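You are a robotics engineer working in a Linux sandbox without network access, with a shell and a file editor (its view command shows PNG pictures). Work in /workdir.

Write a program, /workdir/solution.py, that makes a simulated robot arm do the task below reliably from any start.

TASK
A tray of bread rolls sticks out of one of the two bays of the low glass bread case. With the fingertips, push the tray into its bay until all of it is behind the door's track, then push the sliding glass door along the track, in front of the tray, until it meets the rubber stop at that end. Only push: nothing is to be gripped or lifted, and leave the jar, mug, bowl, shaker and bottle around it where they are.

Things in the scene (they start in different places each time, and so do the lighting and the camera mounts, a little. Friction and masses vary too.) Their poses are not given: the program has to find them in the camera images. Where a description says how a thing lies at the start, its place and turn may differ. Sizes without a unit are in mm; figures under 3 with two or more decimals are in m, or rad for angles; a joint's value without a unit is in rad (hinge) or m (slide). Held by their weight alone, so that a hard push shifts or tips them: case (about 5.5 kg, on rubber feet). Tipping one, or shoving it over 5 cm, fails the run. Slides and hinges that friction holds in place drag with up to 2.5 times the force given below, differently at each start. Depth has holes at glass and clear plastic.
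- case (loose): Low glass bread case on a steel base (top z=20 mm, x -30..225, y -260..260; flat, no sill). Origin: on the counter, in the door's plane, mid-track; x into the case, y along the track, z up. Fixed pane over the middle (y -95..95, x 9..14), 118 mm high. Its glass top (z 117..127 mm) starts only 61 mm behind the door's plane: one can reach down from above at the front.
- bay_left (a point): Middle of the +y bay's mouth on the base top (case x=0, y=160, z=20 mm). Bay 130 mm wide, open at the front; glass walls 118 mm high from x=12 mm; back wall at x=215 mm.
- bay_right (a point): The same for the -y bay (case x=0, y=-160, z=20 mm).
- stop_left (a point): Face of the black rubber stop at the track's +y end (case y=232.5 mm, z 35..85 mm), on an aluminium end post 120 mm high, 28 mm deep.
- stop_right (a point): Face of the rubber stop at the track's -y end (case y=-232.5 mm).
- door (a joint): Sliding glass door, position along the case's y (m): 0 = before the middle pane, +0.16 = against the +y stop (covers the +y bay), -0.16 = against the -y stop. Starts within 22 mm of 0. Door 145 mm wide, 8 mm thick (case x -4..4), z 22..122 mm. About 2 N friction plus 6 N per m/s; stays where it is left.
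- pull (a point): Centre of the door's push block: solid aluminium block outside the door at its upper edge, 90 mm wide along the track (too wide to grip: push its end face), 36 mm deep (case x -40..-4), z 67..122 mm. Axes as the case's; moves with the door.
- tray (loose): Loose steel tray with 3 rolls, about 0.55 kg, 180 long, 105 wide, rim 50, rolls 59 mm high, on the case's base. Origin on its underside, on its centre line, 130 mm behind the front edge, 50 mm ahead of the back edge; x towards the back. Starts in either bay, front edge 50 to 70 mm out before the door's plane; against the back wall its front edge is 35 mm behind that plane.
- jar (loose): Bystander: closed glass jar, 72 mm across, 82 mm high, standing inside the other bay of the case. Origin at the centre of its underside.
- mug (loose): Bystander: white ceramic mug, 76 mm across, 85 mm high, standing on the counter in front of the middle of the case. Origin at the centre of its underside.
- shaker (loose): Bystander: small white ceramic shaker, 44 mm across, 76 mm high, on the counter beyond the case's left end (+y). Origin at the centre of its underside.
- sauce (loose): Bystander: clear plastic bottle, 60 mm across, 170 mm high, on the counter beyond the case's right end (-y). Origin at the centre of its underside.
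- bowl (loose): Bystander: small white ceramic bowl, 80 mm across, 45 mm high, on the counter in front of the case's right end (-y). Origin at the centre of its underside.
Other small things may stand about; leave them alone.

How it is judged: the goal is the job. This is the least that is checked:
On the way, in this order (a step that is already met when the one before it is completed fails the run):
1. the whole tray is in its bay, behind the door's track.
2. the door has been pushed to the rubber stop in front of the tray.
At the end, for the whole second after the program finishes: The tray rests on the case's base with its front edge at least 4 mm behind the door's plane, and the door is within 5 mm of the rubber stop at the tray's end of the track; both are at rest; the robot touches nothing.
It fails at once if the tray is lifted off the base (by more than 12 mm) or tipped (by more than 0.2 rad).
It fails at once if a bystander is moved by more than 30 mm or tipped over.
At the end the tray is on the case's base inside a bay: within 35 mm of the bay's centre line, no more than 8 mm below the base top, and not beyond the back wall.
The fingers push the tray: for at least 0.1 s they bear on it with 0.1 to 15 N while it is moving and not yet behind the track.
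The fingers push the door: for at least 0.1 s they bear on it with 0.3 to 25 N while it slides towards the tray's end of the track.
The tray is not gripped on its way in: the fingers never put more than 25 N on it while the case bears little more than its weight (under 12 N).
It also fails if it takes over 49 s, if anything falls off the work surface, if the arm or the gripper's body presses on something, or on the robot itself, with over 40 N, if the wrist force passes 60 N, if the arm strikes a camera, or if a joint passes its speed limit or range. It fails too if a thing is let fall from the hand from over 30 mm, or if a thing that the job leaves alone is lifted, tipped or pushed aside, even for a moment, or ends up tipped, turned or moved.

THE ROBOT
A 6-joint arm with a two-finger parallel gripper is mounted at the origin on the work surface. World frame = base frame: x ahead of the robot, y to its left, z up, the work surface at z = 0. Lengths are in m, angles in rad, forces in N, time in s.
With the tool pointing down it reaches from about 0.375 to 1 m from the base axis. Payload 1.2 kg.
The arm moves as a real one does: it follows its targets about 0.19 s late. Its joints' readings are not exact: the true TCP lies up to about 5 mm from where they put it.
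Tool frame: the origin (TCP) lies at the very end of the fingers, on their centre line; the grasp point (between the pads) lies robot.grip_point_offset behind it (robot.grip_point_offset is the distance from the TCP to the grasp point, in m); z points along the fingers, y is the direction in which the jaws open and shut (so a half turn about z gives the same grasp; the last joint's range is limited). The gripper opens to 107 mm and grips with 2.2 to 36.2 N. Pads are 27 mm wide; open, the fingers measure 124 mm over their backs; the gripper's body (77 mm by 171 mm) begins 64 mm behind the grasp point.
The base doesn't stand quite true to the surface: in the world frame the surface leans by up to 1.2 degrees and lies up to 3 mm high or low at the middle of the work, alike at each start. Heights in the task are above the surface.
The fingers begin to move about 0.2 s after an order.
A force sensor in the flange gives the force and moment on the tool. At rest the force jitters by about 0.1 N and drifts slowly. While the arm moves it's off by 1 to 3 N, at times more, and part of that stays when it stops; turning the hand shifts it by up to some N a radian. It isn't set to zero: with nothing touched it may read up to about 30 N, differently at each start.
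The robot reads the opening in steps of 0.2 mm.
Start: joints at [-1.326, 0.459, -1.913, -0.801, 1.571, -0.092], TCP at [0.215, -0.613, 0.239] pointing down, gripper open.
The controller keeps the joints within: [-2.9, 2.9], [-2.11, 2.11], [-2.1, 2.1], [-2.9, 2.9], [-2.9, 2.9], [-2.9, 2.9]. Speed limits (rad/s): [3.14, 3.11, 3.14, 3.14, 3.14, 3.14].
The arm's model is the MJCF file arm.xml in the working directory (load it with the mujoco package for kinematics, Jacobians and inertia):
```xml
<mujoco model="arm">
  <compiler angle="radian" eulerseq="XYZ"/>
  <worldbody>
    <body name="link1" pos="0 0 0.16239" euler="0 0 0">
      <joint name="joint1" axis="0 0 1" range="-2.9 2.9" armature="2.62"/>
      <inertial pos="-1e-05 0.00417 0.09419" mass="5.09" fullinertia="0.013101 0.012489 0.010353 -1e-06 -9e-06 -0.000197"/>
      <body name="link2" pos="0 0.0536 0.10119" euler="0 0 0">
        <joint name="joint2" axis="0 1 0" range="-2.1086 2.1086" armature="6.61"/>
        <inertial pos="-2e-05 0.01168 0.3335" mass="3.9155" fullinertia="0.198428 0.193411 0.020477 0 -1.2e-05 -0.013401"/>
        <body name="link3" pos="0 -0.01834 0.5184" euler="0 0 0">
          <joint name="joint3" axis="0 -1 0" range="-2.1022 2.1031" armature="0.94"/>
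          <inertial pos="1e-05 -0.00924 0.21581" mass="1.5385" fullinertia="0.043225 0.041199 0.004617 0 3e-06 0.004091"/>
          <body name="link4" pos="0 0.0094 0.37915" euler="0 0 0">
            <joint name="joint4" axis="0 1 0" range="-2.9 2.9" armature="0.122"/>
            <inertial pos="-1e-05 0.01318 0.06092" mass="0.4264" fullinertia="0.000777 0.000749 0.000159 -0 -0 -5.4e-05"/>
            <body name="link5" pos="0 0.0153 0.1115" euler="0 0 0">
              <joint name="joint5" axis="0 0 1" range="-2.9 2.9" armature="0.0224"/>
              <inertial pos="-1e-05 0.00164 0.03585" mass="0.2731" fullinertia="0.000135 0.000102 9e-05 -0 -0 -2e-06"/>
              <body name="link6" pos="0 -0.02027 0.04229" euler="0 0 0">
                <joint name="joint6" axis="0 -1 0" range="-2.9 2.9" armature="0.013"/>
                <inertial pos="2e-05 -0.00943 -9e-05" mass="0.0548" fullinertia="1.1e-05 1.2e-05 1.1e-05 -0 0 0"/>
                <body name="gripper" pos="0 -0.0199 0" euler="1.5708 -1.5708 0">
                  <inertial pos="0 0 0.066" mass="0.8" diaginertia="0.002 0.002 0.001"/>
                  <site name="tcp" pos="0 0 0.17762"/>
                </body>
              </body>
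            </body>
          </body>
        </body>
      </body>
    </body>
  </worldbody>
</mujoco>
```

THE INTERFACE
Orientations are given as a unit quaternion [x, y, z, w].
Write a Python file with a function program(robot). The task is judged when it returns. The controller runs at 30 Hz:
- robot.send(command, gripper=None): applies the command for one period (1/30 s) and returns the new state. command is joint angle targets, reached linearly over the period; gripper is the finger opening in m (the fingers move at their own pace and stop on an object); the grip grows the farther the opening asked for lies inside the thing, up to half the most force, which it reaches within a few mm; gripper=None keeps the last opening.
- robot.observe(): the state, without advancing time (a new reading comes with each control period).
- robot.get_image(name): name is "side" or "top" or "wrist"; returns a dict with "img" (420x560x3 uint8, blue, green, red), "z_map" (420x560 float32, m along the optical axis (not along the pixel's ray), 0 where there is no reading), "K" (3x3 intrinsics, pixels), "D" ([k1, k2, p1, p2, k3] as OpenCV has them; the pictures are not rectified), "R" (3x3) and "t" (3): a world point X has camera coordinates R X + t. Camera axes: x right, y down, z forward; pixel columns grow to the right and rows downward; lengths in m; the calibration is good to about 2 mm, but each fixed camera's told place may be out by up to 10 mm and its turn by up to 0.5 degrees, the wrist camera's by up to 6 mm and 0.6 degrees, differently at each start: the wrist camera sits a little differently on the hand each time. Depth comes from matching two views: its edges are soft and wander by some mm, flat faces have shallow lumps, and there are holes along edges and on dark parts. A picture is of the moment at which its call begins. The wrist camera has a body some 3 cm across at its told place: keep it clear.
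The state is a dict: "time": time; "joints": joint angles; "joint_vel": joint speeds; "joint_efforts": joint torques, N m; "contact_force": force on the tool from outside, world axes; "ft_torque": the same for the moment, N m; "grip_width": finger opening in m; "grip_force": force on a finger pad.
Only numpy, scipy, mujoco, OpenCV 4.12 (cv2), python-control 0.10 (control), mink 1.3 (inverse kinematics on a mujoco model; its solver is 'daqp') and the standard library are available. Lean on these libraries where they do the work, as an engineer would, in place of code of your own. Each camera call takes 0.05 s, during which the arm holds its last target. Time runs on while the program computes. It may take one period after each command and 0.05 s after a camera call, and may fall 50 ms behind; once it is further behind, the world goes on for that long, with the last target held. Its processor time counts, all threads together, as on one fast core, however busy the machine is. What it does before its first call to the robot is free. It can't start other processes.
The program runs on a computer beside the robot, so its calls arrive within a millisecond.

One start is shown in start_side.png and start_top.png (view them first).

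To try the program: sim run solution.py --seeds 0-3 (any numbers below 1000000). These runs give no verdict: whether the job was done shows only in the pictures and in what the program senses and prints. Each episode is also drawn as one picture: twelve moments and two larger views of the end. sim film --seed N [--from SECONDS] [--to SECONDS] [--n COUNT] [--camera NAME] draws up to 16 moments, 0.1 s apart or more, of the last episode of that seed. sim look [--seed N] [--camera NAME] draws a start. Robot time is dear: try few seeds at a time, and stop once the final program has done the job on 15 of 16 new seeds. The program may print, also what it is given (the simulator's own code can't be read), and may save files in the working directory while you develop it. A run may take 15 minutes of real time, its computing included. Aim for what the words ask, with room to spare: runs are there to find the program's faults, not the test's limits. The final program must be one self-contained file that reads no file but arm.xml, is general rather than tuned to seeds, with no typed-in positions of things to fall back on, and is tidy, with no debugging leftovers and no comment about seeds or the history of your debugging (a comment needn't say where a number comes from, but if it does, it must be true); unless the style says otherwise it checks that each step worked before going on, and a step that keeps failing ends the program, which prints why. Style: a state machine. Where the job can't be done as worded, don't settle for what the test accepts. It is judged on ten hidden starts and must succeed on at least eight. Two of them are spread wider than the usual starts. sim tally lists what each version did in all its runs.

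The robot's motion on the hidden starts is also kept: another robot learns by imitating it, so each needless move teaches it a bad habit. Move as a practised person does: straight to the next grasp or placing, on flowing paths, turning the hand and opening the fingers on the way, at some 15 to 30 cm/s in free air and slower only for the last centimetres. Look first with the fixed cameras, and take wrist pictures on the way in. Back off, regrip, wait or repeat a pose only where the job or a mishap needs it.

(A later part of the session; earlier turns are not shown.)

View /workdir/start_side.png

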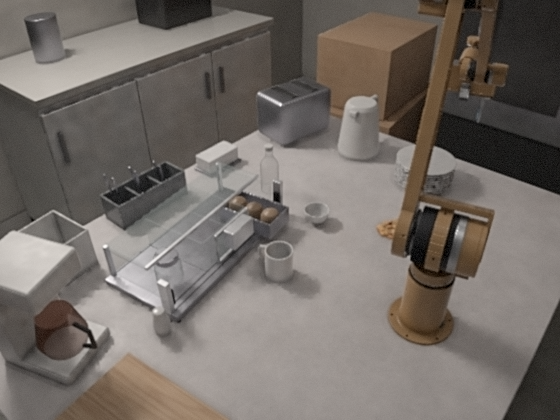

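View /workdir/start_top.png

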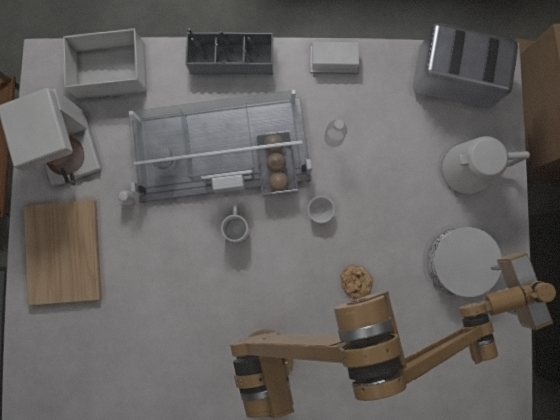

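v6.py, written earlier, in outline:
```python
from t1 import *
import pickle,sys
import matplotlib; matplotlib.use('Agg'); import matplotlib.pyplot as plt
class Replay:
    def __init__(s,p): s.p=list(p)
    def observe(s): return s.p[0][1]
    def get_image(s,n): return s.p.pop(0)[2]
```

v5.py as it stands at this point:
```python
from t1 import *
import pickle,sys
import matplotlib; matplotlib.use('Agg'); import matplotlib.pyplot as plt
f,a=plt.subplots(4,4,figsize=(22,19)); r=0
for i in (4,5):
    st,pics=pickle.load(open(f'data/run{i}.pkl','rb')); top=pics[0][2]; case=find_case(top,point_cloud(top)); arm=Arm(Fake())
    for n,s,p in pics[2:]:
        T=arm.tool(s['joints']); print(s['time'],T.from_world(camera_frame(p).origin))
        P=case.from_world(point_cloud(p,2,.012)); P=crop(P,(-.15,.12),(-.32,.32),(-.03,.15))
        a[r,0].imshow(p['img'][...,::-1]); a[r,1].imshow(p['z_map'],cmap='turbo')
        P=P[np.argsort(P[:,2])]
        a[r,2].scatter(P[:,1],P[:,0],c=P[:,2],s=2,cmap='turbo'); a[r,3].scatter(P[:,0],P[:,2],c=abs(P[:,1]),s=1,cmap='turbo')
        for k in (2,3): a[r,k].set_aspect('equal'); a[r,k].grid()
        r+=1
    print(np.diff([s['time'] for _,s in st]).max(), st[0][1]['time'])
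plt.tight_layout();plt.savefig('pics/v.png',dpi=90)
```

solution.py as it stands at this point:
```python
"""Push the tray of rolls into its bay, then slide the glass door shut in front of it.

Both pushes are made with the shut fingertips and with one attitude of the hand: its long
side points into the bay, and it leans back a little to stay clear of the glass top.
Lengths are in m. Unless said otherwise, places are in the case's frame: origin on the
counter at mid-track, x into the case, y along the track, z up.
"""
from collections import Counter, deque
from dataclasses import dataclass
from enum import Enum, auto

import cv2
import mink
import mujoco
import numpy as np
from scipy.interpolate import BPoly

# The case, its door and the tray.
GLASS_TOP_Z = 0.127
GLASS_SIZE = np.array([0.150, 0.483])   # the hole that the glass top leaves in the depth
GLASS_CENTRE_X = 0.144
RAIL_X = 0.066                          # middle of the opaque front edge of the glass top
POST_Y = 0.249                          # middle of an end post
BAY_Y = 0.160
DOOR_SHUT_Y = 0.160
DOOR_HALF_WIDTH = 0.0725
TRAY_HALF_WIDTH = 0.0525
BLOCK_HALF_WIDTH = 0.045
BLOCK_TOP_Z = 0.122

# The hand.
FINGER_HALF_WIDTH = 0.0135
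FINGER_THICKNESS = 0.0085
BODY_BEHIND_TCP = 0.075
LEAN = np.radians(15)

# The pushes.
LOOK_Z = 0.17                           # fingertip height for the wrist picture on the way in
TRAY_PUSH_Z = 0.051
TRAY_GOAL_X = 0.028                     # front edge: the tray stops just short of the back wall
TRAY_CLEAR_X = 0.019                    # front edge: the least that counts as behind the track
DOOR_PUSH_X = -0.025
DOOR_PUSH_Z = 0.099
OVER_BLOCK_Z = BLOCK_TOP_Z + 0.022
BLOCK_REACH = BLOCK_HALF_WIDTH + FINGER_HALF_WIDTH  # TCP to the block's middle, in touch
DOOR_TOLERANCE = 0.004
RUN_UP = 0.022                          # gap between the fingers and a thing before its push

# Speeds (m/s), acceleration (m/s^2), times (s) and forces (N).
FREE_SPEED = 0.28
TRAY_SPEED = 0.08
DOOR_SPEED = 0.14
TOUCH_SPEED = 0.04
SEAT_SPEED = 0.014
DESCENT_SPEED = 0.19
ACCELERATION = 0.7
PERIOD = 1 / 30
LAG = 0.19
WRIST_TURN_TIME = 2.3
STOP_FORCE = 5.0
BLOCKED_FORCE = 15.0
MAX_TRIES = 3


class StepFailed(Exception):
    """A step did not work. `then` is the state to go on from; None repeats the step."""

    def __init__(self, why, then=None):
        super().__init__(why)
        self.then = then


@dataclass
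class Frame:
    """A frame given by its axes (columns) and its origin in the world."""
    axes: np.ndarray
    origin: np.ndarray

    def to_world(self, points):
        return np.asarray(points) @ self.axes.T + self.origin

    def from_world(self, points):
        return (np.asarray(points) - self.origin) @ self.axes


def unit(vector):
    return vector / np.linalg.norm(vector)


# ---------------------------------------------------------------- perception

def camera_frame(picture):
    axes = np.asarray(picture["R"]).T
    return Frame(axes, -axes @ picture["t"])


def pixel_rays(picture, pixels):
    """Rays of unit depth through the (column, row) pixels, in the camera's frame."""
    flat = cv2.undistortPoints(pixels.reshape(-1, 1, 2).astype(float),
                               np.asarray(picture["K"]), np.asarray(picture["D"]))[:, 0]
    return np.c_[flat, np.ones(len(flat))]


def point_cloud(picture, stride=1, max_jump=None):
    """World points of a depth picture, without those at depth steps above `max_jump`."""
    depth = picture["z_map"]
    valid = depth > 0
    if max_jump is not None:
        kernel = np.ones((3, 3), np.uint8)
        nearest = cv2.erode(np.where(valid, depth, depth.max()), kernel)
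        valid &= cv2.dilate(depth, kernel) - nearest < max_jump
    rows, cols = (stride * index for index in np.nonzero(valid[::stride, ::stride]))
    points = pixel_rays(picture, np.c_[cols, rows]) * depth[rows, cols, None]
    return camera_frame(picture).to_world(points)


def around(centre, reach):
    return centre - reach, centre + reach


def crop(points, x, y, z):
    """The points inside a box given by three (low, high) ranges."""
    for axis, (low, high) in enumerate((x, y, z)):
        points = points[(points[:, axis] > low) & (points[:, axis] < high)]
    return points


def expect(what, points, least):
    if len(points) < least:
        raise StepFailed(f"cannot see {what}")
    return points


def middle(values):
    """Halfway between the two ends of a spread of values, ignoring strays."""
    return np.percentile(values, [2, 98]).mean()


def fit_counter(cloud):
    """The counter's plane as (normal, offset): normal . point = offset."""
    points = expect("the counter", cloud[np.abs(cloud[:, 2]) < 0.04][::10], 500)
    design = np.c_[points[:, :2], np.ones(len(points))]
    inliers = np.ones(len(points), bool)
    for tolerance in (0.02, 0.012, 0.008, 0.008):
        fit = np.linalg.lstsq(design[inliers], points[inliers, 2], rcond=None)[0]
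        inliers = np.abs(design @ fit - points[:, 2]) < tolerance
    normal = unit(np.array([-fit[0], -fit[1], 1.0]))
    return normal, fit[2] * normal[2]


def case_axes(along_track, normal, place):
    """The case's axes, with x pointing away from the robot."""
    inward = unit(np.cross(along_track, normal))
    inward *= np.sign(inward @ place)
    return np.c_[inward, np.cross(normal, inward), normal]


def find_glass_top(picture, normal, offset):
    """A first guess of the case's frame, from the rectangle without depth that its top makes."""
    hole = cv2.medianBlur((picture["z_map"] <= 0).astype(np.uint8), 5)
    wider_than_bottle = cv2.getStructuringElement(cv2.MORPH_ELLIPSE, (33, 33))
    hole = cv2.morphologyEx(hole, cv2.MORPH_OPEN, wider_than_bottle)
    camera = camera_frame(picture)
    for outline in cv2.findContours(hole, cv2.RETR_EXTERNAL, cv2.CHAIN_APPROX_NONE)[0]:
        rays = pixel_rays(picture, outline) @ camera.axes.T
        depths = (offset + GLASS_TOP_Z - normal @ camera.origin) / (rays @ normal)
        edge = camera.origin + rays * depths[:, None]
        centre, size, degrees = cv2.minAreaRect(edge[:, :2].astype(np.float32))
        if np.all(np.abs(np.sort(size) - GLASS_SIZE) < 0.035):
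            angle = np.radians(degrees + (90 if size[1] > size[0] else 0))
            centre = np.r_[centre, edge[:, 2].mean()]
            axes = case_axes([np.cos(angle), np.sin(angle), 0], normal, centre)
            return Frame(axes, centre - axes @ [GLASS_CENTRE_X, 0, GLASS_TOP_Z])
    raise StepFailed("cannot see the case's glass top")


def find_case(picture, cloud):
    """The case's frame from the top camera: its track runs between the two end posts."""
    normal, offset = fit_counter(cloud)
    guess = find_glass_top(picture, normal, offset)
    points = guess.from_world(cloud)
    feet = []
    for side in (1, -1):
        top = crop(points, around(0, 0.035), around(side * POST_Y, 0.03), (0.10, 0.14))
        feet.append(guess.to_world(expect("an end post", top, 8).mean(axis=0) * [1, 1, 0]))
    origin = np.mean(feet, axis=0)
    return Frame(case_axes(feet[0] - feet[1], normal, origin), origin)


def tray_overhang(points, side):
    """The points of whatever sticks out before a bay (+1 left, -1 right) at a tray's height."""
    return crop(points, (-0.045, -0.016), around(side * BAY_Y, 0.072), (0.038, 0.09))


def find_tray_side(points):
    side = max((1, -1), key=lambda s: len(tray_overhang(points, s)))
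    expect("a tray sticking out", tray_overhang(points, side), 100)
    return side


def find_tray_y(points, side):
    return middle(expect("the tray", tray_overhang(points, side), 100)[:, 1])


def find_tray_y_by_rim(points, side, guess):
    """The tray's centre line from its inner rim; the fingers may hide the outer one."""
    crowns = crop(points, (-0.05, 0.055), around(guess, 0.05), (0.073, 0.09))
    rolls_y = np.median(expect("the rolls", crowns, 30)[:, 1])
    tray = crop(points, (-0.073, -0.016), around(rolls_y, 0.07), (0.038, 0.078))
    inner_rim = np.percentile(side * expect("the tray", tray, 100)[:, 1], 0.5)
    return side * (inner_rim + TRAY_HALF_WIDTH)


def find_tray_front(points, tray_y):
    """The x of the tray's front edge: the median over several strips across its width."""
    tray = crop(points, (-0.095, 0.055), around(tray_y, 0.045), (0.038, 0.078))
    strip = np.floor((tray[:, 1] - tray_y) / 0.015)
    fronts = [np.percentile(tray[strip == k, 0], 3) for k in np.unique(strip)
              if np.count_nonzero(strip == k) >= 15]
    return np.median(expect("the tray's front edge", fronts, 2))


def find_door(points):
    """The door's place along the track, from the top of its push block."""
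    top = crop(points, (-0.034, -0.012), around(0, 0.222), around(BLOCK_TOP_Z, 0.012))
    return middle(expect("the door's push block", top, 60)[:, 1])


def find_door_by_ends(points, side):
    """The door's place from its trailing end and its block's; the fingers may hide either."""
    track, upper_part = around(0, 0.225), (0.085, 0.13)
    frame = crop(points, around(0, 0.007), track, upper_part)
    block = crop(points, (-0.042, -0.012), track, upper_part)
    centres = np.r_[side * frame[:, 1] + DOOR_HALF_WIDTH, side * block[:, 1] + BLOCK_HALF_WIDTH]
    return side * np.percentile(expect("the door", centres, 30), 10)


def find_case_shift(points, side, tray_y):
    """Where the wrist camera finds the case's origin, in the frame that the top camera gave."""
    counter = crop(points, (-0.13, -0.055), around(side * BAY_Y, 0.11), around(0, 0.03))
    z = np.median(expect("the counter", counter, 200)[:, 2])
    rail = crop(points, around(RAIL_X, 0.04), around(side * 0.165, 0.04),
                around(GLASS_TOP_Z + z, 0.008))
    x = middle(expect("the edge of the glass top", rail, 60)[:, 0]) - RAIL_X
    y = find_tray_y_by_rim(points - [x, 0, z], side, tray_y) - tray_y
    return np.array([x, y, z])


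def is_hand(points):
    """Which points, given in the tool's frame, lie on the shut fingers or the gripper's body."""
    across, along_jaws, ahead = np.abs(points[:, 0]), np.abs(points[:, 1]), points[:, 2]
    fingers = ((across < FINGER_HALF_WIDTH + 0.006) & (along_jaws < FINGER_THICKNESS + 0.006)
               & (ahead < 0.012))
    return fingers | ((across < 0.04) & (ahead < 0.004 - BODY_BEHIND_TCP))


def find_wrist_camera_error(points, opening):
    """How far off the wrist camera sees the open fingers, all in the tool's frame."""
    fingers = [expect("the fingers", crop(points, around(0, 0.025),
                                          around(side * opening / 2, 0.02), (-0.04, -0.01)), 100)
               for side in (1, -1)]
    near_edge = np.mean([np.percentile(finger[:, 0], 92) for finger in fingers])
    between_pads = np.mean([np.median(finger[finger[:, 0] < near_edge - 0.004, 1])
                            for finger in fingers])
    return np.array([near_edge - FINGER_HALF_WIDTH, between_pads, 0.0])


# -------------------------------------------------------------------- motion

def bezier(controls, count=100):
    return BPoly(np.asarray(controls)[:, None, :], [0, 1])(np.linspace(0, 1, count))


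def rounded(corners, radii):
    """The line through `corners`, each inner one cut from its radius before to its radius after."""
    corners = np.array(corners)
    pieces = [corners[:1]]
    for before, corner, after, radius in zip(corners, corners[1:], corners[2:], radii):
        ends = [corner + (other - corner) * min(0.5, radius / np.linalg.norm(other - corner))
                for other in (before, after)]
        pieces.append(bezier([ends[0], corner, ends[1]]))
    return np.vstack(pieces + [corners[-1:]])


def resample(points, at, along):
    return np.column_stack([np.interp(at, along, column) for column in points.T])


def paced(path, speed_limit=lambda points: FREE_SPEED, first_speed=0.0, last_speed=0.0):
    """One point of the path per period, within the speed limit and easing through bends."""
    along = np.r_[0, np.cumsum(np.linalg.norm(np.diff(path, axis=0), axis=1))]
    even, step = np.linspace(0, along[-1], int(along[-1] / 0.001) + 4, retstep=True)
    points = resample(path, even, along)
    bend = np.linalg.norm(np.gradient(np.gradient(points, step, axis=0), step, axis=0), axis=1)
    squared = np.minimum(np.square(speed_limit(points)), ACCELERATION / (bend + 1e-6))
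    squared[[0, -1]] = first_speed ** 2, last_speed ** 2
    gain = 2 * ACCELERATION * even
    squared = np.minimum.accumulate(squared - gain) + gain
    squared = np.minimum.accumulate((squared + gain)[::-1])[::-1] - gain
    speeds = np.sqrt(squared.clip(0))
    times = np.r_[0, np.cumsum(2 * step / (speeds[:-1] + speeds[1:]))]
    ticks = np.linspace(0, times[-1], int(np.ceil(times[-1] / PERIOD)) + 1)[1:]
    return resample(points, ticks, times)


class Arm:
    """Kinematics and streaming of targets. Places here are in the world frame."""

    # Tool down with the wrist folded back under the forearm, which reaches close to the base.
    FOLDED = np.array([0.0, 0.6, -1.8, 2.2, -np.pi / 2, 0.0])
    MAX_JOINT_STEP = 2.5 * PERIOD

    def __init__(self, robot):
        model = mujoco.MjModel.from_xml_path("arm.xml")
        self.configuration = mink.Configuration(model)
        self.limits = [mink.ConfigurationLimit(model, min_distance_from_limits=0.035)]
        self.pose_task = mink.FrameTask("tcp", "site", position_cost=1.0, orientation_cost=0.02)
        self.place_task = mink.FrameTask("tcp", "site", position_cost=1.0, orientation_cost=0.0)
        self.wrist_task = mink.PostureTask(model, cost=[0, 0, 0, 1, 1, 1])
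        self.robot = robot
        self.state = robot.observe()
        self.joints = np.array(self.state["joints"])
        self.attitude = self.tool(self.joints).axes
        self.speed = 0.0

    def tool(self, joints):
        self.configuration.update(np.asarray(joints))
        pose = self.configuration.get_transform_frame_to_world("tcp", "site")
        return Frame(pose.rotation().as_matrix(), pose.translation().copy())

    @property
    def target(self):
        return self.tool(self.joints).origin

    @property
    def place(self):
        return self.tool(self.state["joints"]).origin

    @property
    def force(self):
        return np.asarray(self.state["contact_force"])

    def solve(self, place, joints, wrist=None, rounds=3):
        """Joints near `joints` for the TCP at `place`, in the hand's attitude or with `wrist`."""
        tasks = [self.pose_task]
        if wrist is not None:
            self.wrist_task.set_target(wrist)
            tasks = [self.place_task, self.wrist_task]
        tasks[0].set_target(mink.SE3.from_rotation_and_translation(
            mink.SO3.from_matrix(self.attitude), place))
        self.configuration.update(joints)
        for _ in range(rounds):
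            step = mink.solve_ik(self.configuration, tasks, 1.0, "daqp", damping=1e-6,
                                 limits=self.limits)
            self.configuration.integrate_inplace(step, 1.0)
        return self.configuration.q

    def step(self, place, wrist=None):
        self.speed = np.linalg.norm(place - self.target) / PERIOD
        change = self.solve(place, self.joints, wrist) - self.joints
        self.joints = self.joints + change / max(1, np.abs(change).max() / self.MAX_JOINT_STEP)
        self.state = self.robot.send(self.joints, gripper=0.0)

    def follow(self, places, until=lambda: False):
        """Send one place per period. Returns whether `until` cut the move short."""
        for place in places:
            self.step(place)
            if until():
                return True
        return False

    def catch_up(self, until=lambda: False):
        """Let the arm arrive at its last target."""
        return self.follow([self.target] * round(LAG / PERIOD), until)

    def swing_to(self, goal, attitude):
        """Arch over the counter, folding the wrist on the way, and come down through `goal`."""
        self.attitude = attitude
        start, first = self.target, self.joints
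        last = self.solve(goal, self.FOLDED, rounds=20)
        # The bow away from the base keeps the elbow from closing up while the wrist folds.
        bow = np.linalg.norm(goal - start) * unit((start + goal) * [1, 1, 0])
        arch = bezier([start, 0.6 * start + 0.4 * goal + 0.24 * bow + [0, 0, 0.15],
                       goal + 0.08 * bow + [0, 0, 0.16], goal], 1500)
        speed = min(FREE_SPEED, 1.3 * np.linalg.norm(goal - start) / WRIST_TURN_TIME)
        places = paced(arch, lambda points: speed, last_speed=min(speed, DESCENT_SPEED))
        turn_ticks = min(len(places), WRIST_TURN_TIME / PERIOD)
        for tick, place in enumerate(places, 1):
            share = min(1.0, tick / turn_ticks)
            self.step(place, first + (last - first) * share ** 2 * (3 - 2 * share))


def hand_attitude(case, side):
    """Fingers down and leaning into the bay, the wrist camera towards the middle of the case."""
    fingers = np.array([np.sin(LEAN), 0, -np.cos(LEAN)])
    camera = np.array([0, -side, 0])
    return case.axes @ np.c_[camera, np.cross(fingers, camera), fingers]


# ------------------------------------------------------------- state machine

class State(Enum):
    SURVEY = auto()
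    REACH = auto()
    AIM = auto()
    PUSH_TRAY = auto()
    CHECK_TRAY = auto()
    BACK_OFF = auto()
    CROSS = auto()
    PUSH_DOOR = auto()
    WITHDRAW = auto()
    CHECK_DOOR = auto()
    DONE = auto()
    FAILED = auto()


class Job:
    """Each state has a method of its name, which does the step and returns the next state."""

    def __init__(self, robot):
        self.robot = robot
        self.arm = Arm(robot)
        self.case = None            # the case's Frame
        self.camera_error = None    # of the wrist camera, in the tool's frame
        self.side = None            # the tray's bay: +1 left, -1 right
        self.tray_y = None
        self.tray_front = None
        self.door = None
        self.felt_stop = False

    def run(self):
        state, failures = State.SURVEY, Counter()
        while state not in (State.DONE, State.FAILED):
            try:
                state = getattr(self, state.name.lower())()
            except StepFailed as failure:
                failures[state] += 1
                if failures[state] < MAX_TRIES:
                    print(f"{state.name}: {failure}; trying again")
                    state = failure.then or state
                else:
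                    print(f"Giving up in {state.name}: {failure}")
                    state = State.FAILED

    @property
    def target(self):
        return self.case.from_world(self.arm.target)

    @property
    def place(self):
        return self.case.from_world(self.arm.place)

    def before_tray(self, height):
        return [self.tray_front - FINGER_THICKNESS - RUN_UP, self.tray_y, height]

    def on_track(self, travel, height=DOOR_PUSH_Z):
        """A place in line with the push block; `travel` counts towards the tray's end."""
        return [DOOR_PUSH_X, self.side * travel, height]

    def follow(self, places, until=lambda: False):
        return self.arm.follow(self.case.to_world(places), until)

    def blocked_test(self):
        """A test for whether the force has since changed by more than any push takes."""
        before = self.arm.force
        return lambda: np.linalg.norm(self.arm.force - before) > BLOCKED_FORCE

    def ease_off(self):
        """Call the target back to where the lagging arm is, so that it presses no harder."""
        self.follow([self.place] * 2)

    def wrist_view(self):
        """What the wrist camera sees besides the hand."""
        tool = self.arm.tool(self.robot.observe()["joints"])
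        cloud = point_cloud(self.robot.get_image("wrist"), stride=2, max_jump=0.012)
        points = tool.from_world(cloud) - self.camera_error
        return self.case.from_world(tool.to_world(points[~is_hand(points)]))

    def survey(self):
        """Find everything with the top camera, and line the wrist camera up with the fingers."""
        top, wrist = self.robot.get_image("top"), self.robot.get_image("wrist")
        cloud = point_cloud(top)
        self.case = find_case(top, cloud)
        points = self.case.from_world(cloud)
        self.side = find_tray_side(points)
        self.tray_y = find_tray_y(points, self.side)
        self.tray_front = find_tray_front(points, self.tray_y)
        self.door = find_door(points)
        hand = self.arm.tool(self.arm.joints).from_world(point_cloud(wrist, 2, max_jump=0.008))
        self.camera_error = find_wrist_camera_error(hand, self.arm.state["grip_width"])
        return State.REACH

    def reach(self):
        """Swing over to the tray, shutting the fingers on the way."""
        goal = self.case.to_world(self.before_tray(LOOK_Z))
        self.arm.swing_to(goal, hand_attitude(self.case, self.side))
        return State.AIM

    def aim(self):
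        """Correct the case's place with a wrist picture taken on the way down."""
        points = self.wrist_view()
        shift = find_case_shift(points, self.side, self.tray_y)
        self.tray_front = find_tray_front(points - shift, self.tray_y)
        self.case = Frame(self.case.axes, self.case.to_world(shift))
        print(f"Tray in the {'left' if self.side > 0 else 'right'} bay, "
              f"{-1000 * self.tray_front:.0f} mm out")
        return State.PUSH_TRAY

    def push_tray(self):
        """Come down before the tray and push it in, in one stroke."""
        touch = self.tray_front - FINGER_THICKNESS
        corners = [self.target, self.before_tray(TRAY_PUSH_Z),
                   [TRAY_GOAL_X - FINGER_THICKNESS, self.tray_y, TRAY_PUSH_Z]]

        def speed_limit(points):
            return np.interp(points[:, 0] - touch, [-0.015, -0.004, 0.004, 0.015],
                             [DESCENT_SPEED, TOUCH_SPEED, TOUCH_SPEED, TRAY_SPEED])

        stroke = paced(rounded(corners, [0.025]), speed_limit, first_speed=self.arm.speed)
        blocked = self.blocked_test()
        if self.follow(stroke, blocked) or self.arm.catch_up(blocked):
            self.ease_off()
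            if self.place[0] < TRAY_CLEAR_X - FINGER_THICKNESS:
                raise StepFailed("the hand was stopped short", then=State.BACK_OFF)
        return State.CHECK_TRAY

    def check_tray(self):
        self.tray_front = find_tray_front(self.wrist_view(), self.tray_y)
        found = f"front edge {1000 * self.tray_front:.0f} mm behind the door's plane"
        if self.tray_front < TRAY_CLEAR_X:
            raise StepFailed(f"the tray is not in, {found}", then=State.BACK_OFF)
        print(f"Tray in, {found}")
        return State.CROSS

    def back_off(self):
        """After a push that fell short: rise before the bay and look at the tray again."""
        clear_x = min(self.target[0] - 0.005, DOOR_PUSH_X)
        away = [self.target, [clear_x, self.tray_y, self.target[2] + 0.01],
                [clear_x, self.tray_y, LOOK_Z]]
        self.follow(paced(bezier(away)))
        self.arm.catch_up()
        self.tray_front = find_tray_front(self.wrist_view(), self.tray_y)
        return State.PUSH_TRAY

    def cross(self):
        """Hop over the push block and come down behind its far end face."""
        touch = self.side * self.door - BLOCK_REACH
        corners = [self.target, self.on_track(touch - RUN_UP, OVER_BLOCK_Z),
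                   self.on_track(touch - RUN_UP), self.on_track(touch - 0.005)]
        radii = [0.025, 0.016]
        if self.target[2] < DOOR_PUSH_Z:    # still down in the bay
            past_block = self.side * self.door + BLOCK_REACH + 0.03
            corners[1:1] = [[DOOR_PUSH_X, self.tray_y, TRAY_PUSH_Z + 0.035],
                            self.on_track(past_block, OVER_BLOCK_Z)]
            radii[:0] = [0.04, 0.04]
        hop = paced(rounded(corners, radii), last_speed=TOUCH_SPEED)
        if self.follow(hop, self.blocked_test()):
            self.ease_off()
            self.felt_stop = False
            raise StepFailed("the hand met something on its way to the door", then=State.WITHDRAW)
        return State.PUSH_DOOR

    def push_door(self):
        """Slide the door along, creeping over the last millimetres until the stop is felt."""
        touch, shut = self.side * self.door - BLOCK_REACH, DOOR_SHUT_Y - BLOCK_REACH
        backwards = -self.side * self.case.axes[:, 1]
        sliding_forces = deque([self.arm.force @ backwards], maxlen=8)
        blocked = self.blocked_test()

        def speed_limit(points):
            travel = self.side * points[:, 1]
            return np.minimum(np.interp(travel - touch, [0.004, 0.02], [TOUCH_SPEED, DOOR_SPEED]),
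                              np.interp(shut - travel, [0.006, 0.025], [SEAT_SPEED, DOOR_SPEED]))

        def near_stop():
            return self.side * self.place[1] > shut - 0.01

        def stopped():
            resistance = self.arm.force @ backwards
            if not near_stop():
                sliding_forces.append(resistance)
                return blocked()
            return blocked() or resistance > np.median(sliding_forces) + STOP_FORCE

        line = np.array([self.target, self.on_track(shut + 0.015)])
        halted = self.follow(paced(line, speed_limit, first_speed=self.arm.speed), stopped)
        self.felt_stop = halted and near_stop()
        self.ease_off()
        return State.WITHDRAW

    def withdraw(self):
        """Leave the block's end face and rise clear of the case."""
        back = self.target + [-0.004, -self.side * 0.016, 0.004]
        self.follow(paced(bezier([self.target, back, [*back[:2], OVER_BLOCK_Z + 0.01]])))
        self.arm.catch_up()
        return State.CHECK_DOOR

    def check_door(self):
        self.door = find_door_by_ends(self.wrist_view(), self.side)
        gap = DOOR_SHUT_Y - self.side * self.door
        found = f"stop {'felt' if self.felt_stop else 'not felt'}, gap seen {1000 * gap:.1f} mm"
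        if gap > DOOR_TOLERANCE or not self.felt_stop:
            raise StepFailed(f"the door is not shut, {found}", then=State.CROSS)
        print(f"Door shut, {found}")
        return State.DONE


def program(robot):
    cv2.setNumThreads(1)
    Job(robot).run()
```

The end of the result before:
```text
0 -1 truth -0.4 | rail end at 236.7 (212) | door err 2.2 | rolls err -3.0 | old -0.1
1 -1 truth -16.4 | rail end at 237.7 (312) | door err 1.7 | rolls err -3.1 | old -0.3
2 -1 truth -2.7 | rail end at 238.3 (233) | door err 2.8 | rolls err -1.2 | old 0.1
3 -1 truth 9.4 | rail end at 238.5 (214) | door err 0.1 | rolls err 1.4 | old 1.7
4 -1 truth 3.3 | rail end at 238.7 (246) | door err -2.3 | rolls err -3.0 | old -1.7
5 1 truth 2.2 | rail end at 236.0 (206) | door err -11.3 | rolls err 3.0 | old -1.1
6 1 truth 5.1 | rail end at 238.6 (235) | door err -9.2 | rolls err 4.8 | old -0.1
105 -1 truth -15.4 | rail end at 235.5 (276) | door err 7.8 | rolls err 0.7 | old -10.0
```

```bash
cd /workdir; python - <<'E'
s=open('solution.py').read()
def rep(a,b):
    global s
    assert s.count(a)==1,a
    s=s.replace(a,b)
a=s.index("def tray_overhang"); b=s.index("def find_tray_y_by_rim")
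s=s[:a]+'''def find_tray_side(points):
    """The bay that the tray sticks out of: +1 left, -1 right."""
    overhang = {side: crop(points, (-0.045, -0.016), around(side * BAY_Y, 0.07), (0.038, 0.09))
                for side in (1, -1)}
    side = max(overhang, key=lambda s: len(overhang[s]))
    expect("a tray sticking out", overhang[side], 100)
    return side


def find_tray_y_by_rolls(points, side):
    rolls = crop(points, (-0.045, 0.055), around(side * BAY_Y, 0.042), (0.06, 0.09))
    return np.median(expect("the rolls", rolls, 100)[:, 1])


'''+s[b:]
a=s.index("def find_door_by_ends"); b=s.index("def is_hand")
s=s[:a]+'''def find_door_by_ends(points, end):
    """The door's place from its +y (+1) or -y (-1) end and its block's; either may be hidden."""
    track, upper_part = around(0, 0.2), (0.09, 0.13)
    frame = crop(points, around(0, 0.007), track, upper_part)
    block = crop(points, (-0.042, -0.012), track, upper_part)
    centres = np.r_[end * frame[:, 1] - DOOR_HALF_WIDTH, end * block[:, 1] - BLOCK_HALF_WIDTH]
    return end * farthest(expect("the door", centres, 20))


def find_case_shift(points, side, tray_y, door):
    """Where the wrist camera finds the case's origin, in the frame that the top camera gave."""
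    counter = crop(points, (-0.13, -0.055), around(side * BAY_Y, 0.11), around(0, 0.03))
    z = np.median(expect("the counter", counter, 200)[:, 2])
    rail = crop(points, around(RAIL_X, 0.04), around(side * 0.165, 0.04),
                around(GLASS_TOP_Z + z, 0.008))
    x = middle(expect("the edge of the glass top", rail, 60)[:, 0]) - RAIL_X

    # Along the track three landmarks vote, as any one of them may be partly hidden.
    points = points - [x, 0, z]
    rail = crop(points, around(RAIL_X, 0.008), around(side * 0.2, 0.075),
                around(GLASS_TOP_Z, 0.008))
    votes = [side * (farthest(side * rail[:, 1]) - RAIL_END_Y),
             find_tray_y_by_rim(points, side, tray_y) - tray_y]
    with suppress(StepFailed):
        votes.append(find_door_by_ends(points, side) - door)
    return np.array([x, np.median(votes), z])


'''+s[b:]
rep('''def fit_counter''','''def farthest(values):
    """The high end of a spread of values, ignoring a few strays."""
    return np.sort(values)[-7]


def fit_counter''')
rep('''    inner_rim = np.percentile(side * expect("the tray", tray, 100)[:, 1], 0.5)''','''    inner_rim = -farthest(-side * expect("the tray", tray, 100)[:, 1])''')
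rep("from dataclasses","from contextlib import suppress\nfrom dataclasses")
rep("POST_Y = ","RAIL_END_Y = 0.236\nPOST_Y = ")
rep("find_tray_y(points, self.side)","find_tray_y_by_rolls(points, self.side)")
rep('''self.side, self.tray_y)
        self.tray_front = find_tray_front(points - shift''','''self.side, self.tray_y, self.door)
        self.tray_y = find_tray_y_by_rim(points - shift, self.side, self.tray_y)
        self.tray_front = find_tray_front(points - shift''')
rep("find_door_by_ends(self.wrist_view(), self.side)","find_door_by_ends(self.wrist_view(), -self.side)")
open('solution.py','w').write(s)
E
cat > t3.py <<'E'
from v6 import *
for i in sys.argv[1:]:
    st,pics=pickle.load(open(f'data/run{i}.pkl','rb')); J=Job(Replay(pics)); J.survey(); s=J.side; P=J.wrist_view(); sh=find_case_shift(P,s,J.tray_y,J.door); s0=sh*[1,0,1]
    P=P-s0; J.robot.p=J.robot.p[-1:]; W=J.wrist_view()-s0; seen=find_door_by_ends(W,-s)-s*.16
    face=crop(W,(-.036,-.012),around(s*.115+seen,.01),(.075,.115)); truth=np.median(face[:,1])-s*.115 if len(face)>10 else np.nan
    felt=s*(max(s*J.case.from_world(J.arm.tool(x['joints']).origin)[1] for _,x in st[-40:])-.1015)
    rail=crop(P,around(RAIL_X,.008),around(s*.2,.075),around(.127,.008))
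    v=np.array([s*(farthest(s*rail[:,1])-RAIL_END_Y),find_tray_y_by_rim(P,s,J.tray_y)-J.tray_y,find_door_by_ends(P,s)-J.door])
    print(i,s,'outward error vs felt stop: votes',(s*(v-felt)*1e3).round(1),'median %.1f seen %.1f face %.1f | gap %.1f'%(s*(sh[1]-felt)*1e3,s*(seen-felt)*1e3,s*(truth-felt)*1e3,s*(sh[1]-seen)*1e3))
E
python t3.py 0 1 2 3 4 5 6 105
```

```text
0 -1 outward error vs felt stop: votes [-1.4  2.4  0.5] median 0.5 seen -1.1 face -0.6 | gap 1.6
1 -1 outward error vs felt stop: votes [ 1.   3.1 -1.2] median 1.0 seen -0.6 face -0.0 | gap 1.6
2 -1 outward error vs felt stop: votes [ 1.   1.  -2.4] median 1.0 seen -0.6 face -0.2 | gap 1.7
3 -1 outward error vs felt stop: votes [ 1.1 -1.9 -0.4] median -0.4 seen -1.2 face -0.5 | gap 0.8
4 -1 outward error vs felt stop: votes [0.4 2.8 2.3] median 2.3 seen -0.8 face -0.2 | gap 3.1
5 1 outward error vs felt stop: votes [-1.3  4.1 -2. ] median -1.3 seen 0.2 face nan | gap -1.5
6 1 outward error vs felt stop: votes [0.  6.4 1.5] median 1.5 seen 0.1 face nan | gap 1.4
105 -1 outward error vs felt stop: votes [-3.  -1.3 -4.9] median -3.0 seen -1.2 face -0.7 | gap -1.8
```

```bash
cd /workdir; python - <<'E'
s=open('solution.py').read()
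if "find_tray_y_by_rolls" in s:
    a=s.index("def find_tray_y_by_rolls"); b=s.index("def find_tray_y_by_rim")
    s=s[:a]+'''def find_tray_y(points, side):
    """The tray's centre line from the outline of the part that sticks out."""
    tray = crop(points, (-0.073, -0.016), around(side * BAY_Y, 0.07), (0.038, 0.09))
    across = expect("the tray", tray, 100)[:, 1]
    return (farthest(across) - farthest(-across)) / 2


'''+s[b:]
    s=s.replace("find_tray_y_by_rolls","find_tray_y")
    s=s.replace("DOOR_TOLERANCE = 0.004\n","DOOR_TOLERANCE = 0.005                  # largest gap seen that still bears out a felt stop\n")
open('solution.py','w').write(s)
E
python t3.py 0 1 2 3 4 5 6 105; awk 'length>100' solution.py; python -m pyflakes solution.py 2>&1 | head
```

```text
0 -1 outward error vs felt stop: votes [-1.4 -0.2  0.5] median -0.2 seen -1.1 face -0.6 | gap 0.9
1 -1 outward error vs felt stop: votes [ 1.  -0.2 -1.2] median -0.2 seen -0.6 face -0.0 | gap 0.4
2 -1 outward error vs felt stop: votes [ 1.  -0.  -2.4] median -0.0 seen -0.6 face -0.2 | gap 0.6
3 -1 outward error vs felt stop: votes [ 1.1 -2.2 -0.4] median -0.4 seen -1.2 face -0.5 | gap 0.8
4 -1 outward error vs felt stop: votes [0.4 1.3 2.3] median 1.3 seen -0.8 face -0.2 | gap 2.1
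5 1 outward error vs felt stop: votes [-1.3  0.1 -2. ] median -1.3 seen 0.2 face nan | gap -1.5
6 1 outward error vs felt stop: votes [0.  1.6 1.5] median 1.5 seen 0.1 face nan | gap 1.4
105 -1 outward error vs felt stop: votes [-3.   0.5 -4.9] median -3.0 seen -1.2 face -0.7 | gap -1.8
```

```bash
cd /workdir; sim run solution.py --seeds 200-207
```

```text
seed 200: ran (12.92 s)
  peaks (forces smoothed over 0.04 s; joint_speed as a share of its limit): {'wrist_N': 11.28, 'joint_speed': 0.62}
  printed:
    Tray in the left bay, 56 mm out
    Tray in, front edge 28 mm behind the door's plane
    Door shut, stop felt, gap seen -1.1 mm
seed 201: ran (12.98 s)
  peaks (forces smoothed over 0.04 s; joint_speed as a share of its limit): {'wrist_N': 10.93, 'joint_speed': 0.64}
  printed:
    Tray in the left bay, 56 mm out
    Tray in, front edge 27 mm behind the door's plane
    Door shut, stop felt, gap seen -1.8 mm
seed 202: ran (11.55 s)
  peaks (forces smoothed over 0.04 s; joint_speed as a share of its limit): {'wrist_N': 10.96, 'joint_speed': 0.68}
  printed:
    Tray in the right bay, 64 mm out
    Tray in, front edge 29 mm behind the door's plane
    Door shut, stop felt, gap seen 1.8 mm
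seed 203: ran (12.68 s)
  peaks (forces smoothed over 0.04 s; joint_speed as a share of its limit): {'wrist_N': 10.62, 'joint_speed': 0.63}
  printed:
    Tray in the left bay, 63 mm out
    Tray in, front edge 28 mm behind the door's plane
    Door shut, stop felt, gap seen -0.5 mm
seed 204: ran (13.48 s)
  peaks (forces smoothed over 0.04 s; joint_speed as a share of its limit): {'wrist_N': 11.66, 'joint_speed': 0.63}
  printed:
    Tray in the left bay, 67 mm out
    Tray in, front edge 27 mm behind the door's plane
    Door shut, stop felt, gap seen -1.0 mm
seed 205: ran (11.98 s)
  peaks (forces smoothed over 0.04 s; joint_speed as a share of its limit): {'wrist_N': 11.07, 'joint_speed': 0.65}
  printed:
    Tray in the left bay, 61 mm out
    Tray in, front edge 26 mm behind the door's plane
    Door shut, stop felt, gap seen -1.0 mm
seed 206: ran (11.52 s)
  peaks (forces smoothed over 0.04 s; joint_speed as a share of its limit): {'wrist_N': 9.78, 'joint_speed': 0.66}
  printed:
    Tray in the right bay, 57 mm out
    Tray in, front edge 28 mm behind the door's plane
    Door shut, stop felt, gap seen 0.8 mm
seed 207: ran (11.53 s, 0.05 s of it while the program computed)
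  peaks (forces smoothed over 0.04 s; joint_speed as a share of its limit): {'wrist_N': 10.9, 'joint_speed': 0.69}
  printed:
    Tray in the right bay, 56 mm out
    Tray in, front edge 29 mm behind the door's plane
    Door shut, stop felt, gap seen 0.8 mm
seed 200 drawn, picture: /workdir/pics/film_32_200.png
seed 201 drawn, picture: /workdir/pics/film_32_201.png
seed 202 drawn, picture: /workdir/pics/film_32_202.png
seed 203 drawn, picture: /workdir/pics/film_32_203.png
seed 204 drawn, picture: /workdir/pics/film_32_204.png
seed 205 drawn, picture: /workdir/pics/film_32_205.png
seed 206 drawn, picture: /workdir/pics/film_32_206.png
seed 207 drawn, picture: /workdir/pics/film_32_207.png
8 run
```

```bash
cd /workdir; ls pics | grep -E '_(208|215)\.png' || sim run solution.py --seeds 208-215; python - <<'E'
import cv2,glob,numpy as np
for n,r in enumerate((range(200,208),range(208,216))):
    T=[]
    for s in r:
        im=cv2.imread(glob.glob(f'pics/film_*_{s}.png')[0])
        t=np.hstack([np.vstack([im[:225,:300],im[450:675,900:]]),im[675:]]); cv2.putText(t,str(s),(310,50),0,1.2,(0,0,255),3); T.append(cv2.resize(t,None,fx=.66,fy=.66,interpolation=cv2.INTER_AREA))
    cv2.imwrite(f'pics/end{n}.png',np.vstack([np.hstack(T[i:i+2]) for i in range(0,8,2)]))
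E
sim tally
```

View /workdir/pics/end0.png

View /workdir/pics/end1.png

```text
seed 208: ran (11.52 s)
  peaks (forces smoothed over 0.04 s; joint_speed as a share of its limit): {'wrist_N': 11.7, 'joint_speed': 0.68}
  printed:
    Tray in the right bay, 63 mm out
    Tray in, front edge 29 mm behind the door's plane
    Door shut, stop felt, gap seen 0.0 mm
seed 209: ran (11.68 s)
  peaks (forces smoothed over 0.04 s; joint_speed as a share of its limit): {'wrist_N': 11.23, 'joint_speed': 0.68}
  printed:
    Tray in the right bay, 68 mm out
    Tray in, front edge 29 mm behind the door's plane
    Door shut, stop felt, gap seen -0.3 mm
seed 210: ran (11.65 s)
  peaks (forces smoothed over 0.04 s; joint_speed as a share of its limit): {'wrist_N': 9.7, 'joint_speed': 0.67}
  printed:
    Tray in the right bay, 53 mm out
    Tray in, front edge 29 mm behind the door's plane
    Door shut, stop felt, gap seen 1.0 mm
seed 211: ran (12.32 s)
  peaks (forces smoothed over 0.04 s; joint_speed as a share of its limit): {'wrist_N': 12.04, 'joint_speed': 0.65}
  printed:
    Tray in the left bay, 63 mm out
    Tray in, front edge 26 mm behind the door's plane
    Door shut, stop felt, gap seen 0.7 mm
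seed 212: ran (11.62 s)
  peaks (forces smoothed over 0.04 s; joint_speed as a share of its limit): {'wrist_N': 13.65, 'joint_speed': 0.68}
  printed:
    Tray in the right bay, 65 mm out
    Tray in, front edge 28 mm behind the door's plane
    Door shut, stop felt, gap seen 2.6 mm
seed 213: ran (13.32 s)
  peaks (forces smoothed over 0.04 s; joint_speed as a share of its limit): {'wrist_N': 10.37, 'joint_speed': 0.62}
  printed:
    Tray in the left bay, 60 mm out
    Tray in, front edge 26 mm behind the door's plane
    Door shut, stop felt, gap seen -3.0 mm
seed 214: ran (11.42 s)
  peaks (forces smoothed over 0.04 s; joint_speed as a share of its limit): {'wrist_N': 10.2, 'joint_speed': 0.69}
  printed:
    Tray in the right bay, 60 mm out
    Tray in, front edge 28 mm behind the door's plane
    Door shut, stop felt, gap seen 2.7 mm
seed 215: ran (12.25 s)
  peaks (forces smoothed over 0.04 s; joint_speed as a share of its limit): {'wrist_N': 12.99, 'joint_speed': 0.65}
  printed:
    Tray in the left bay, 58 mm out
    Tray in, front edge 27 mm behind the door's plane
    Door shut, stop felt, gap seen 0.7 mm
seed 208 drawn, picture: /workdir/pics/film_40_208.png
seed 209 drawn, picture: /workdir/pics/film_40_209.png
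seed 210 drawn, picture: /workdir/pics/film_40_210.png
seed 211 drawn, picture: /workdir/pics/film_40_211.png
seed 212 drawn, picture: /workdir/pics/film_40_212.png
seed 213 drawn, picture: /workdir/pics/film_40_213.png
seed 214 drawn, picture: /workdir/pics/film_40_214.png
seed 215 drawn, picture: /workdir/pics/film_40_215.png
8 run
version 1, grab.py: 6 runs, on seeds 0-5; peak wrist force 0 N, highest fall 0 mm, largest shift of a thing to be left alone 0 mm
version 2, dev.py: 2 runs, on seeds 4-5; peak wrist force 1 N, highest fall 0 mm, largest shift of a thing to be left alone 0 mm
version 3, dev.py: 2 runs, on seeds 4-5; peak wrist force 12 N, highest fall 0 mm, largest shift of a thing to be left alone 0 mm
version 4, dev.py: 4 runs, on seeds 0-3; peak wrist force 12 N, highest fall 0 mm, largest shift of a thing to be left alone 0 mm
version 5, dev.py: 1 runs, on seeds 6; peak wrist force 12 N, highest fall 0 mm, largest shift of a thing to be left alone 0 mm
version 6, solution.py: 8 runs, on seeds 100-107; peak wrist force 13 N, highest fall 0 mm, largest shift of a thing to be left alone 0 mm
version 7, dev.py: 1 runs, on seeds 105; peak wrist force 13 N, highest fall 0 mm, largest shift of a thing to be left alone 0 mm
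version 8, solution.py as it stands: 16 runs, on seeds 200-215; peak wrist force 14 N, highest fall 0 mm, largest shift of a thing to be left alone 0 mm
```

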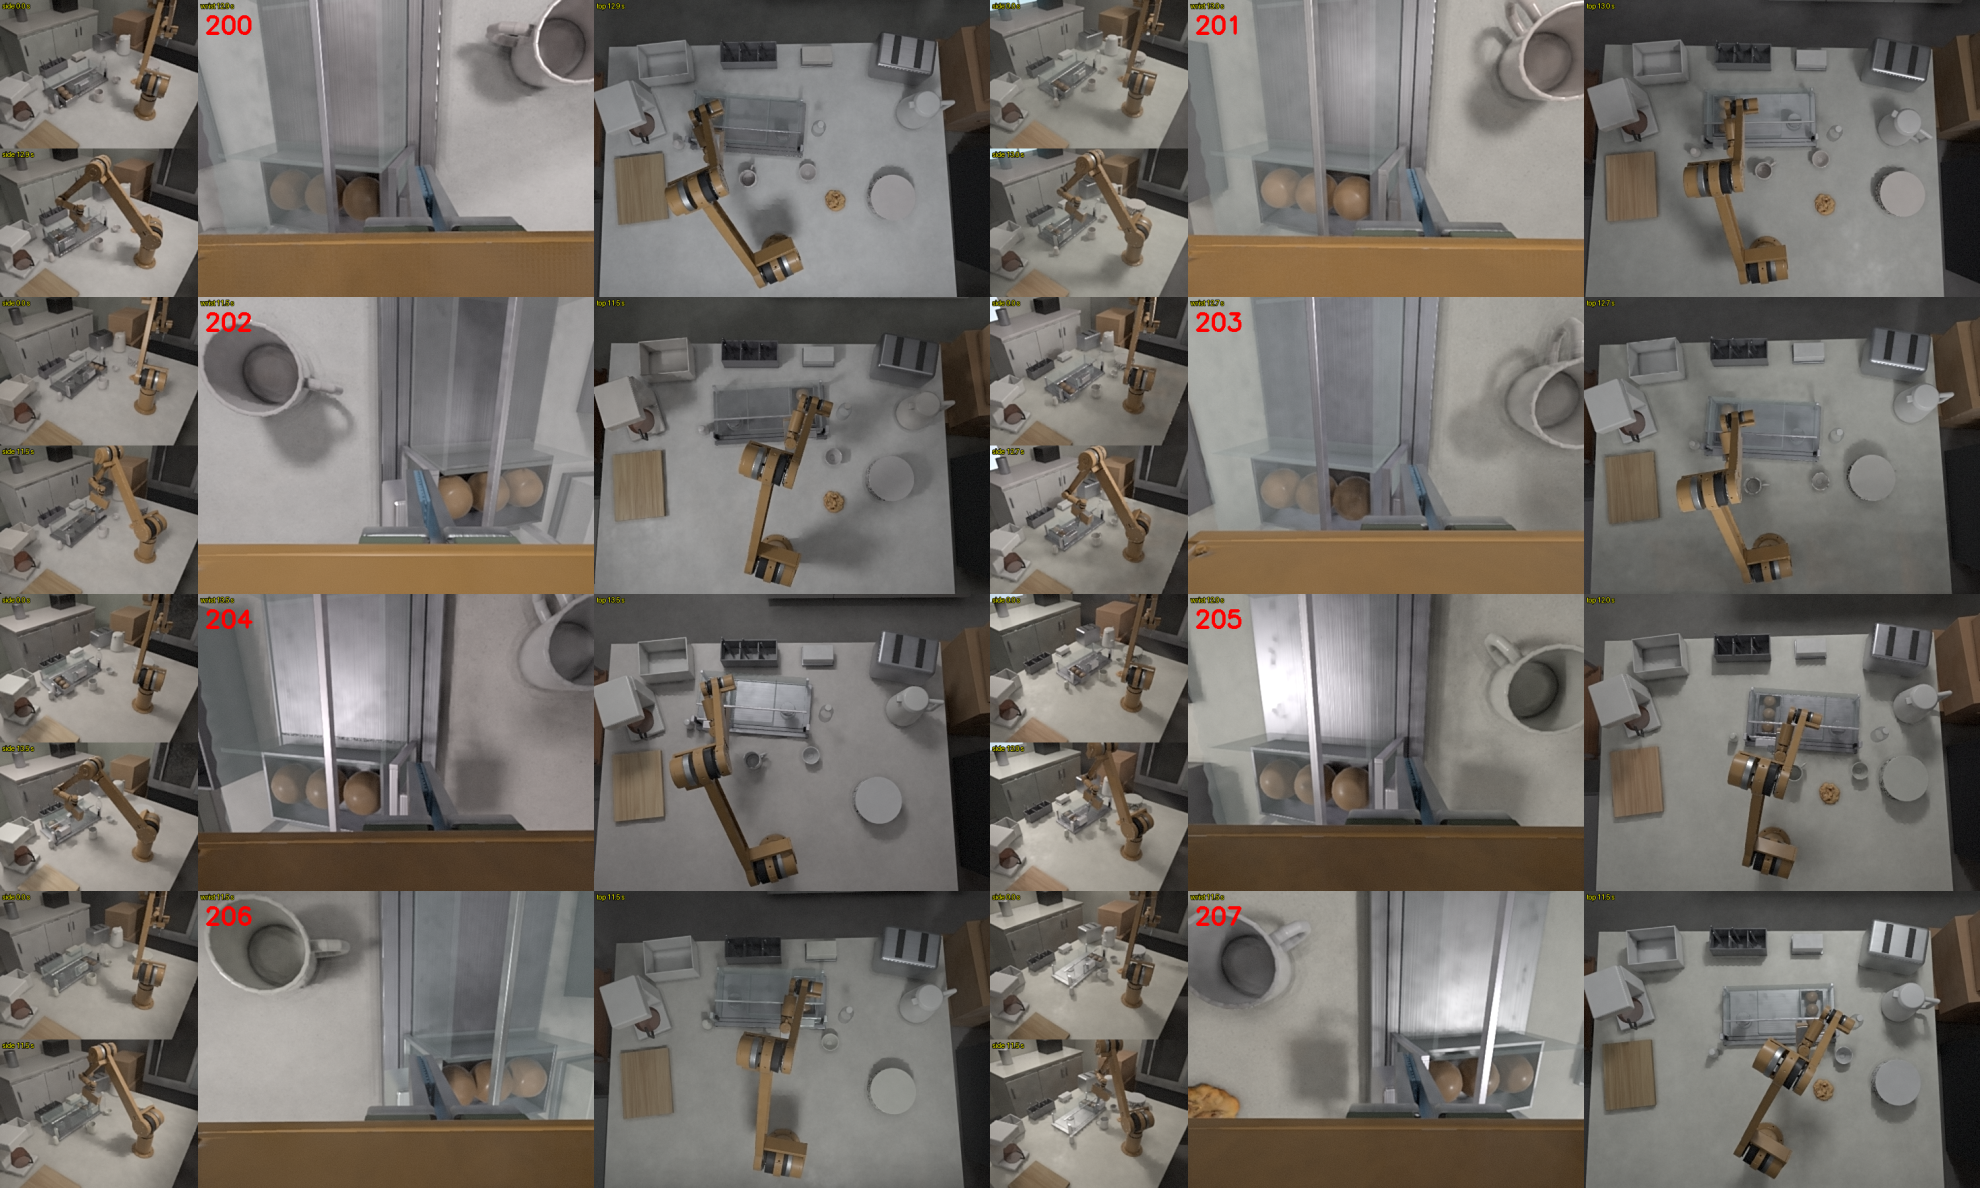

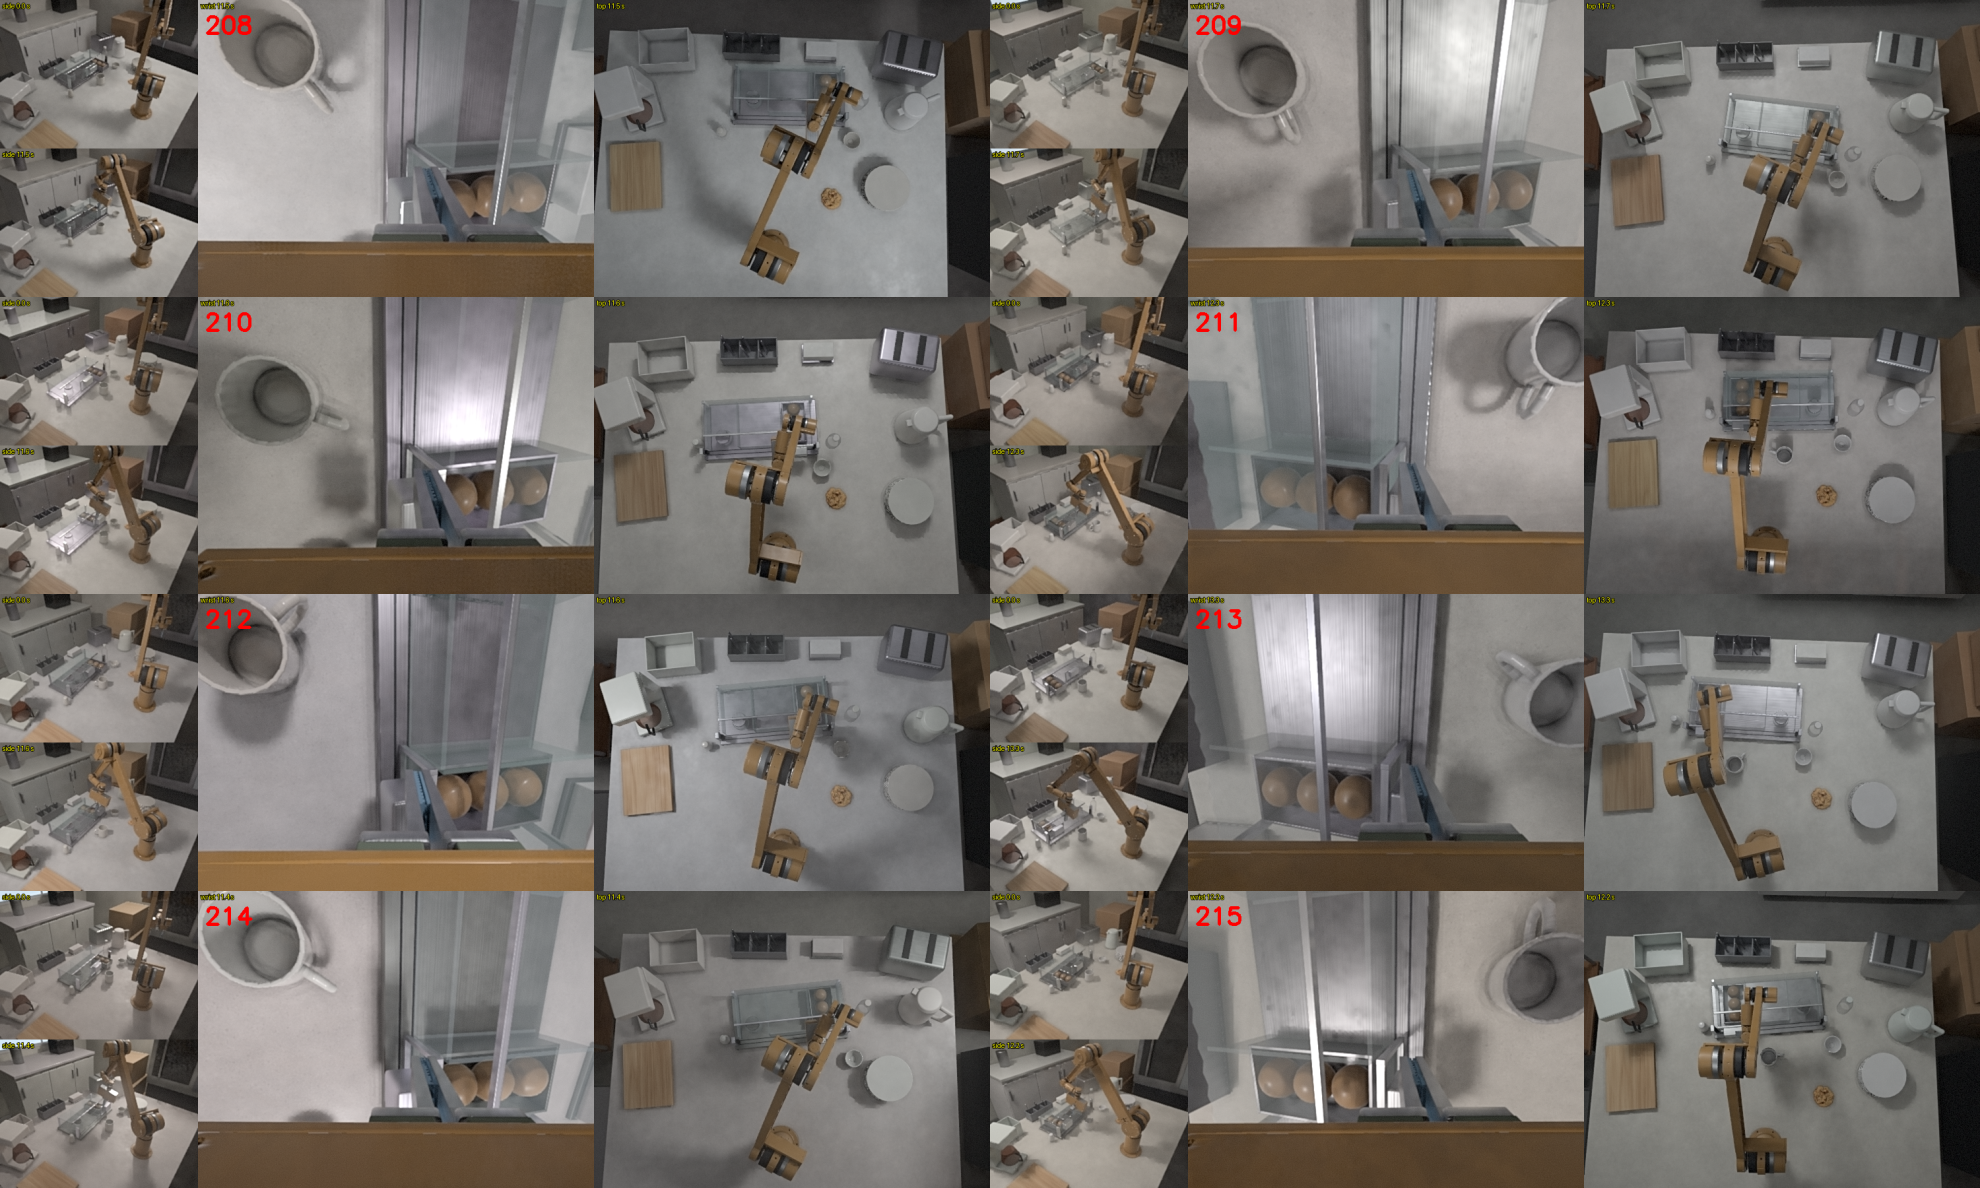

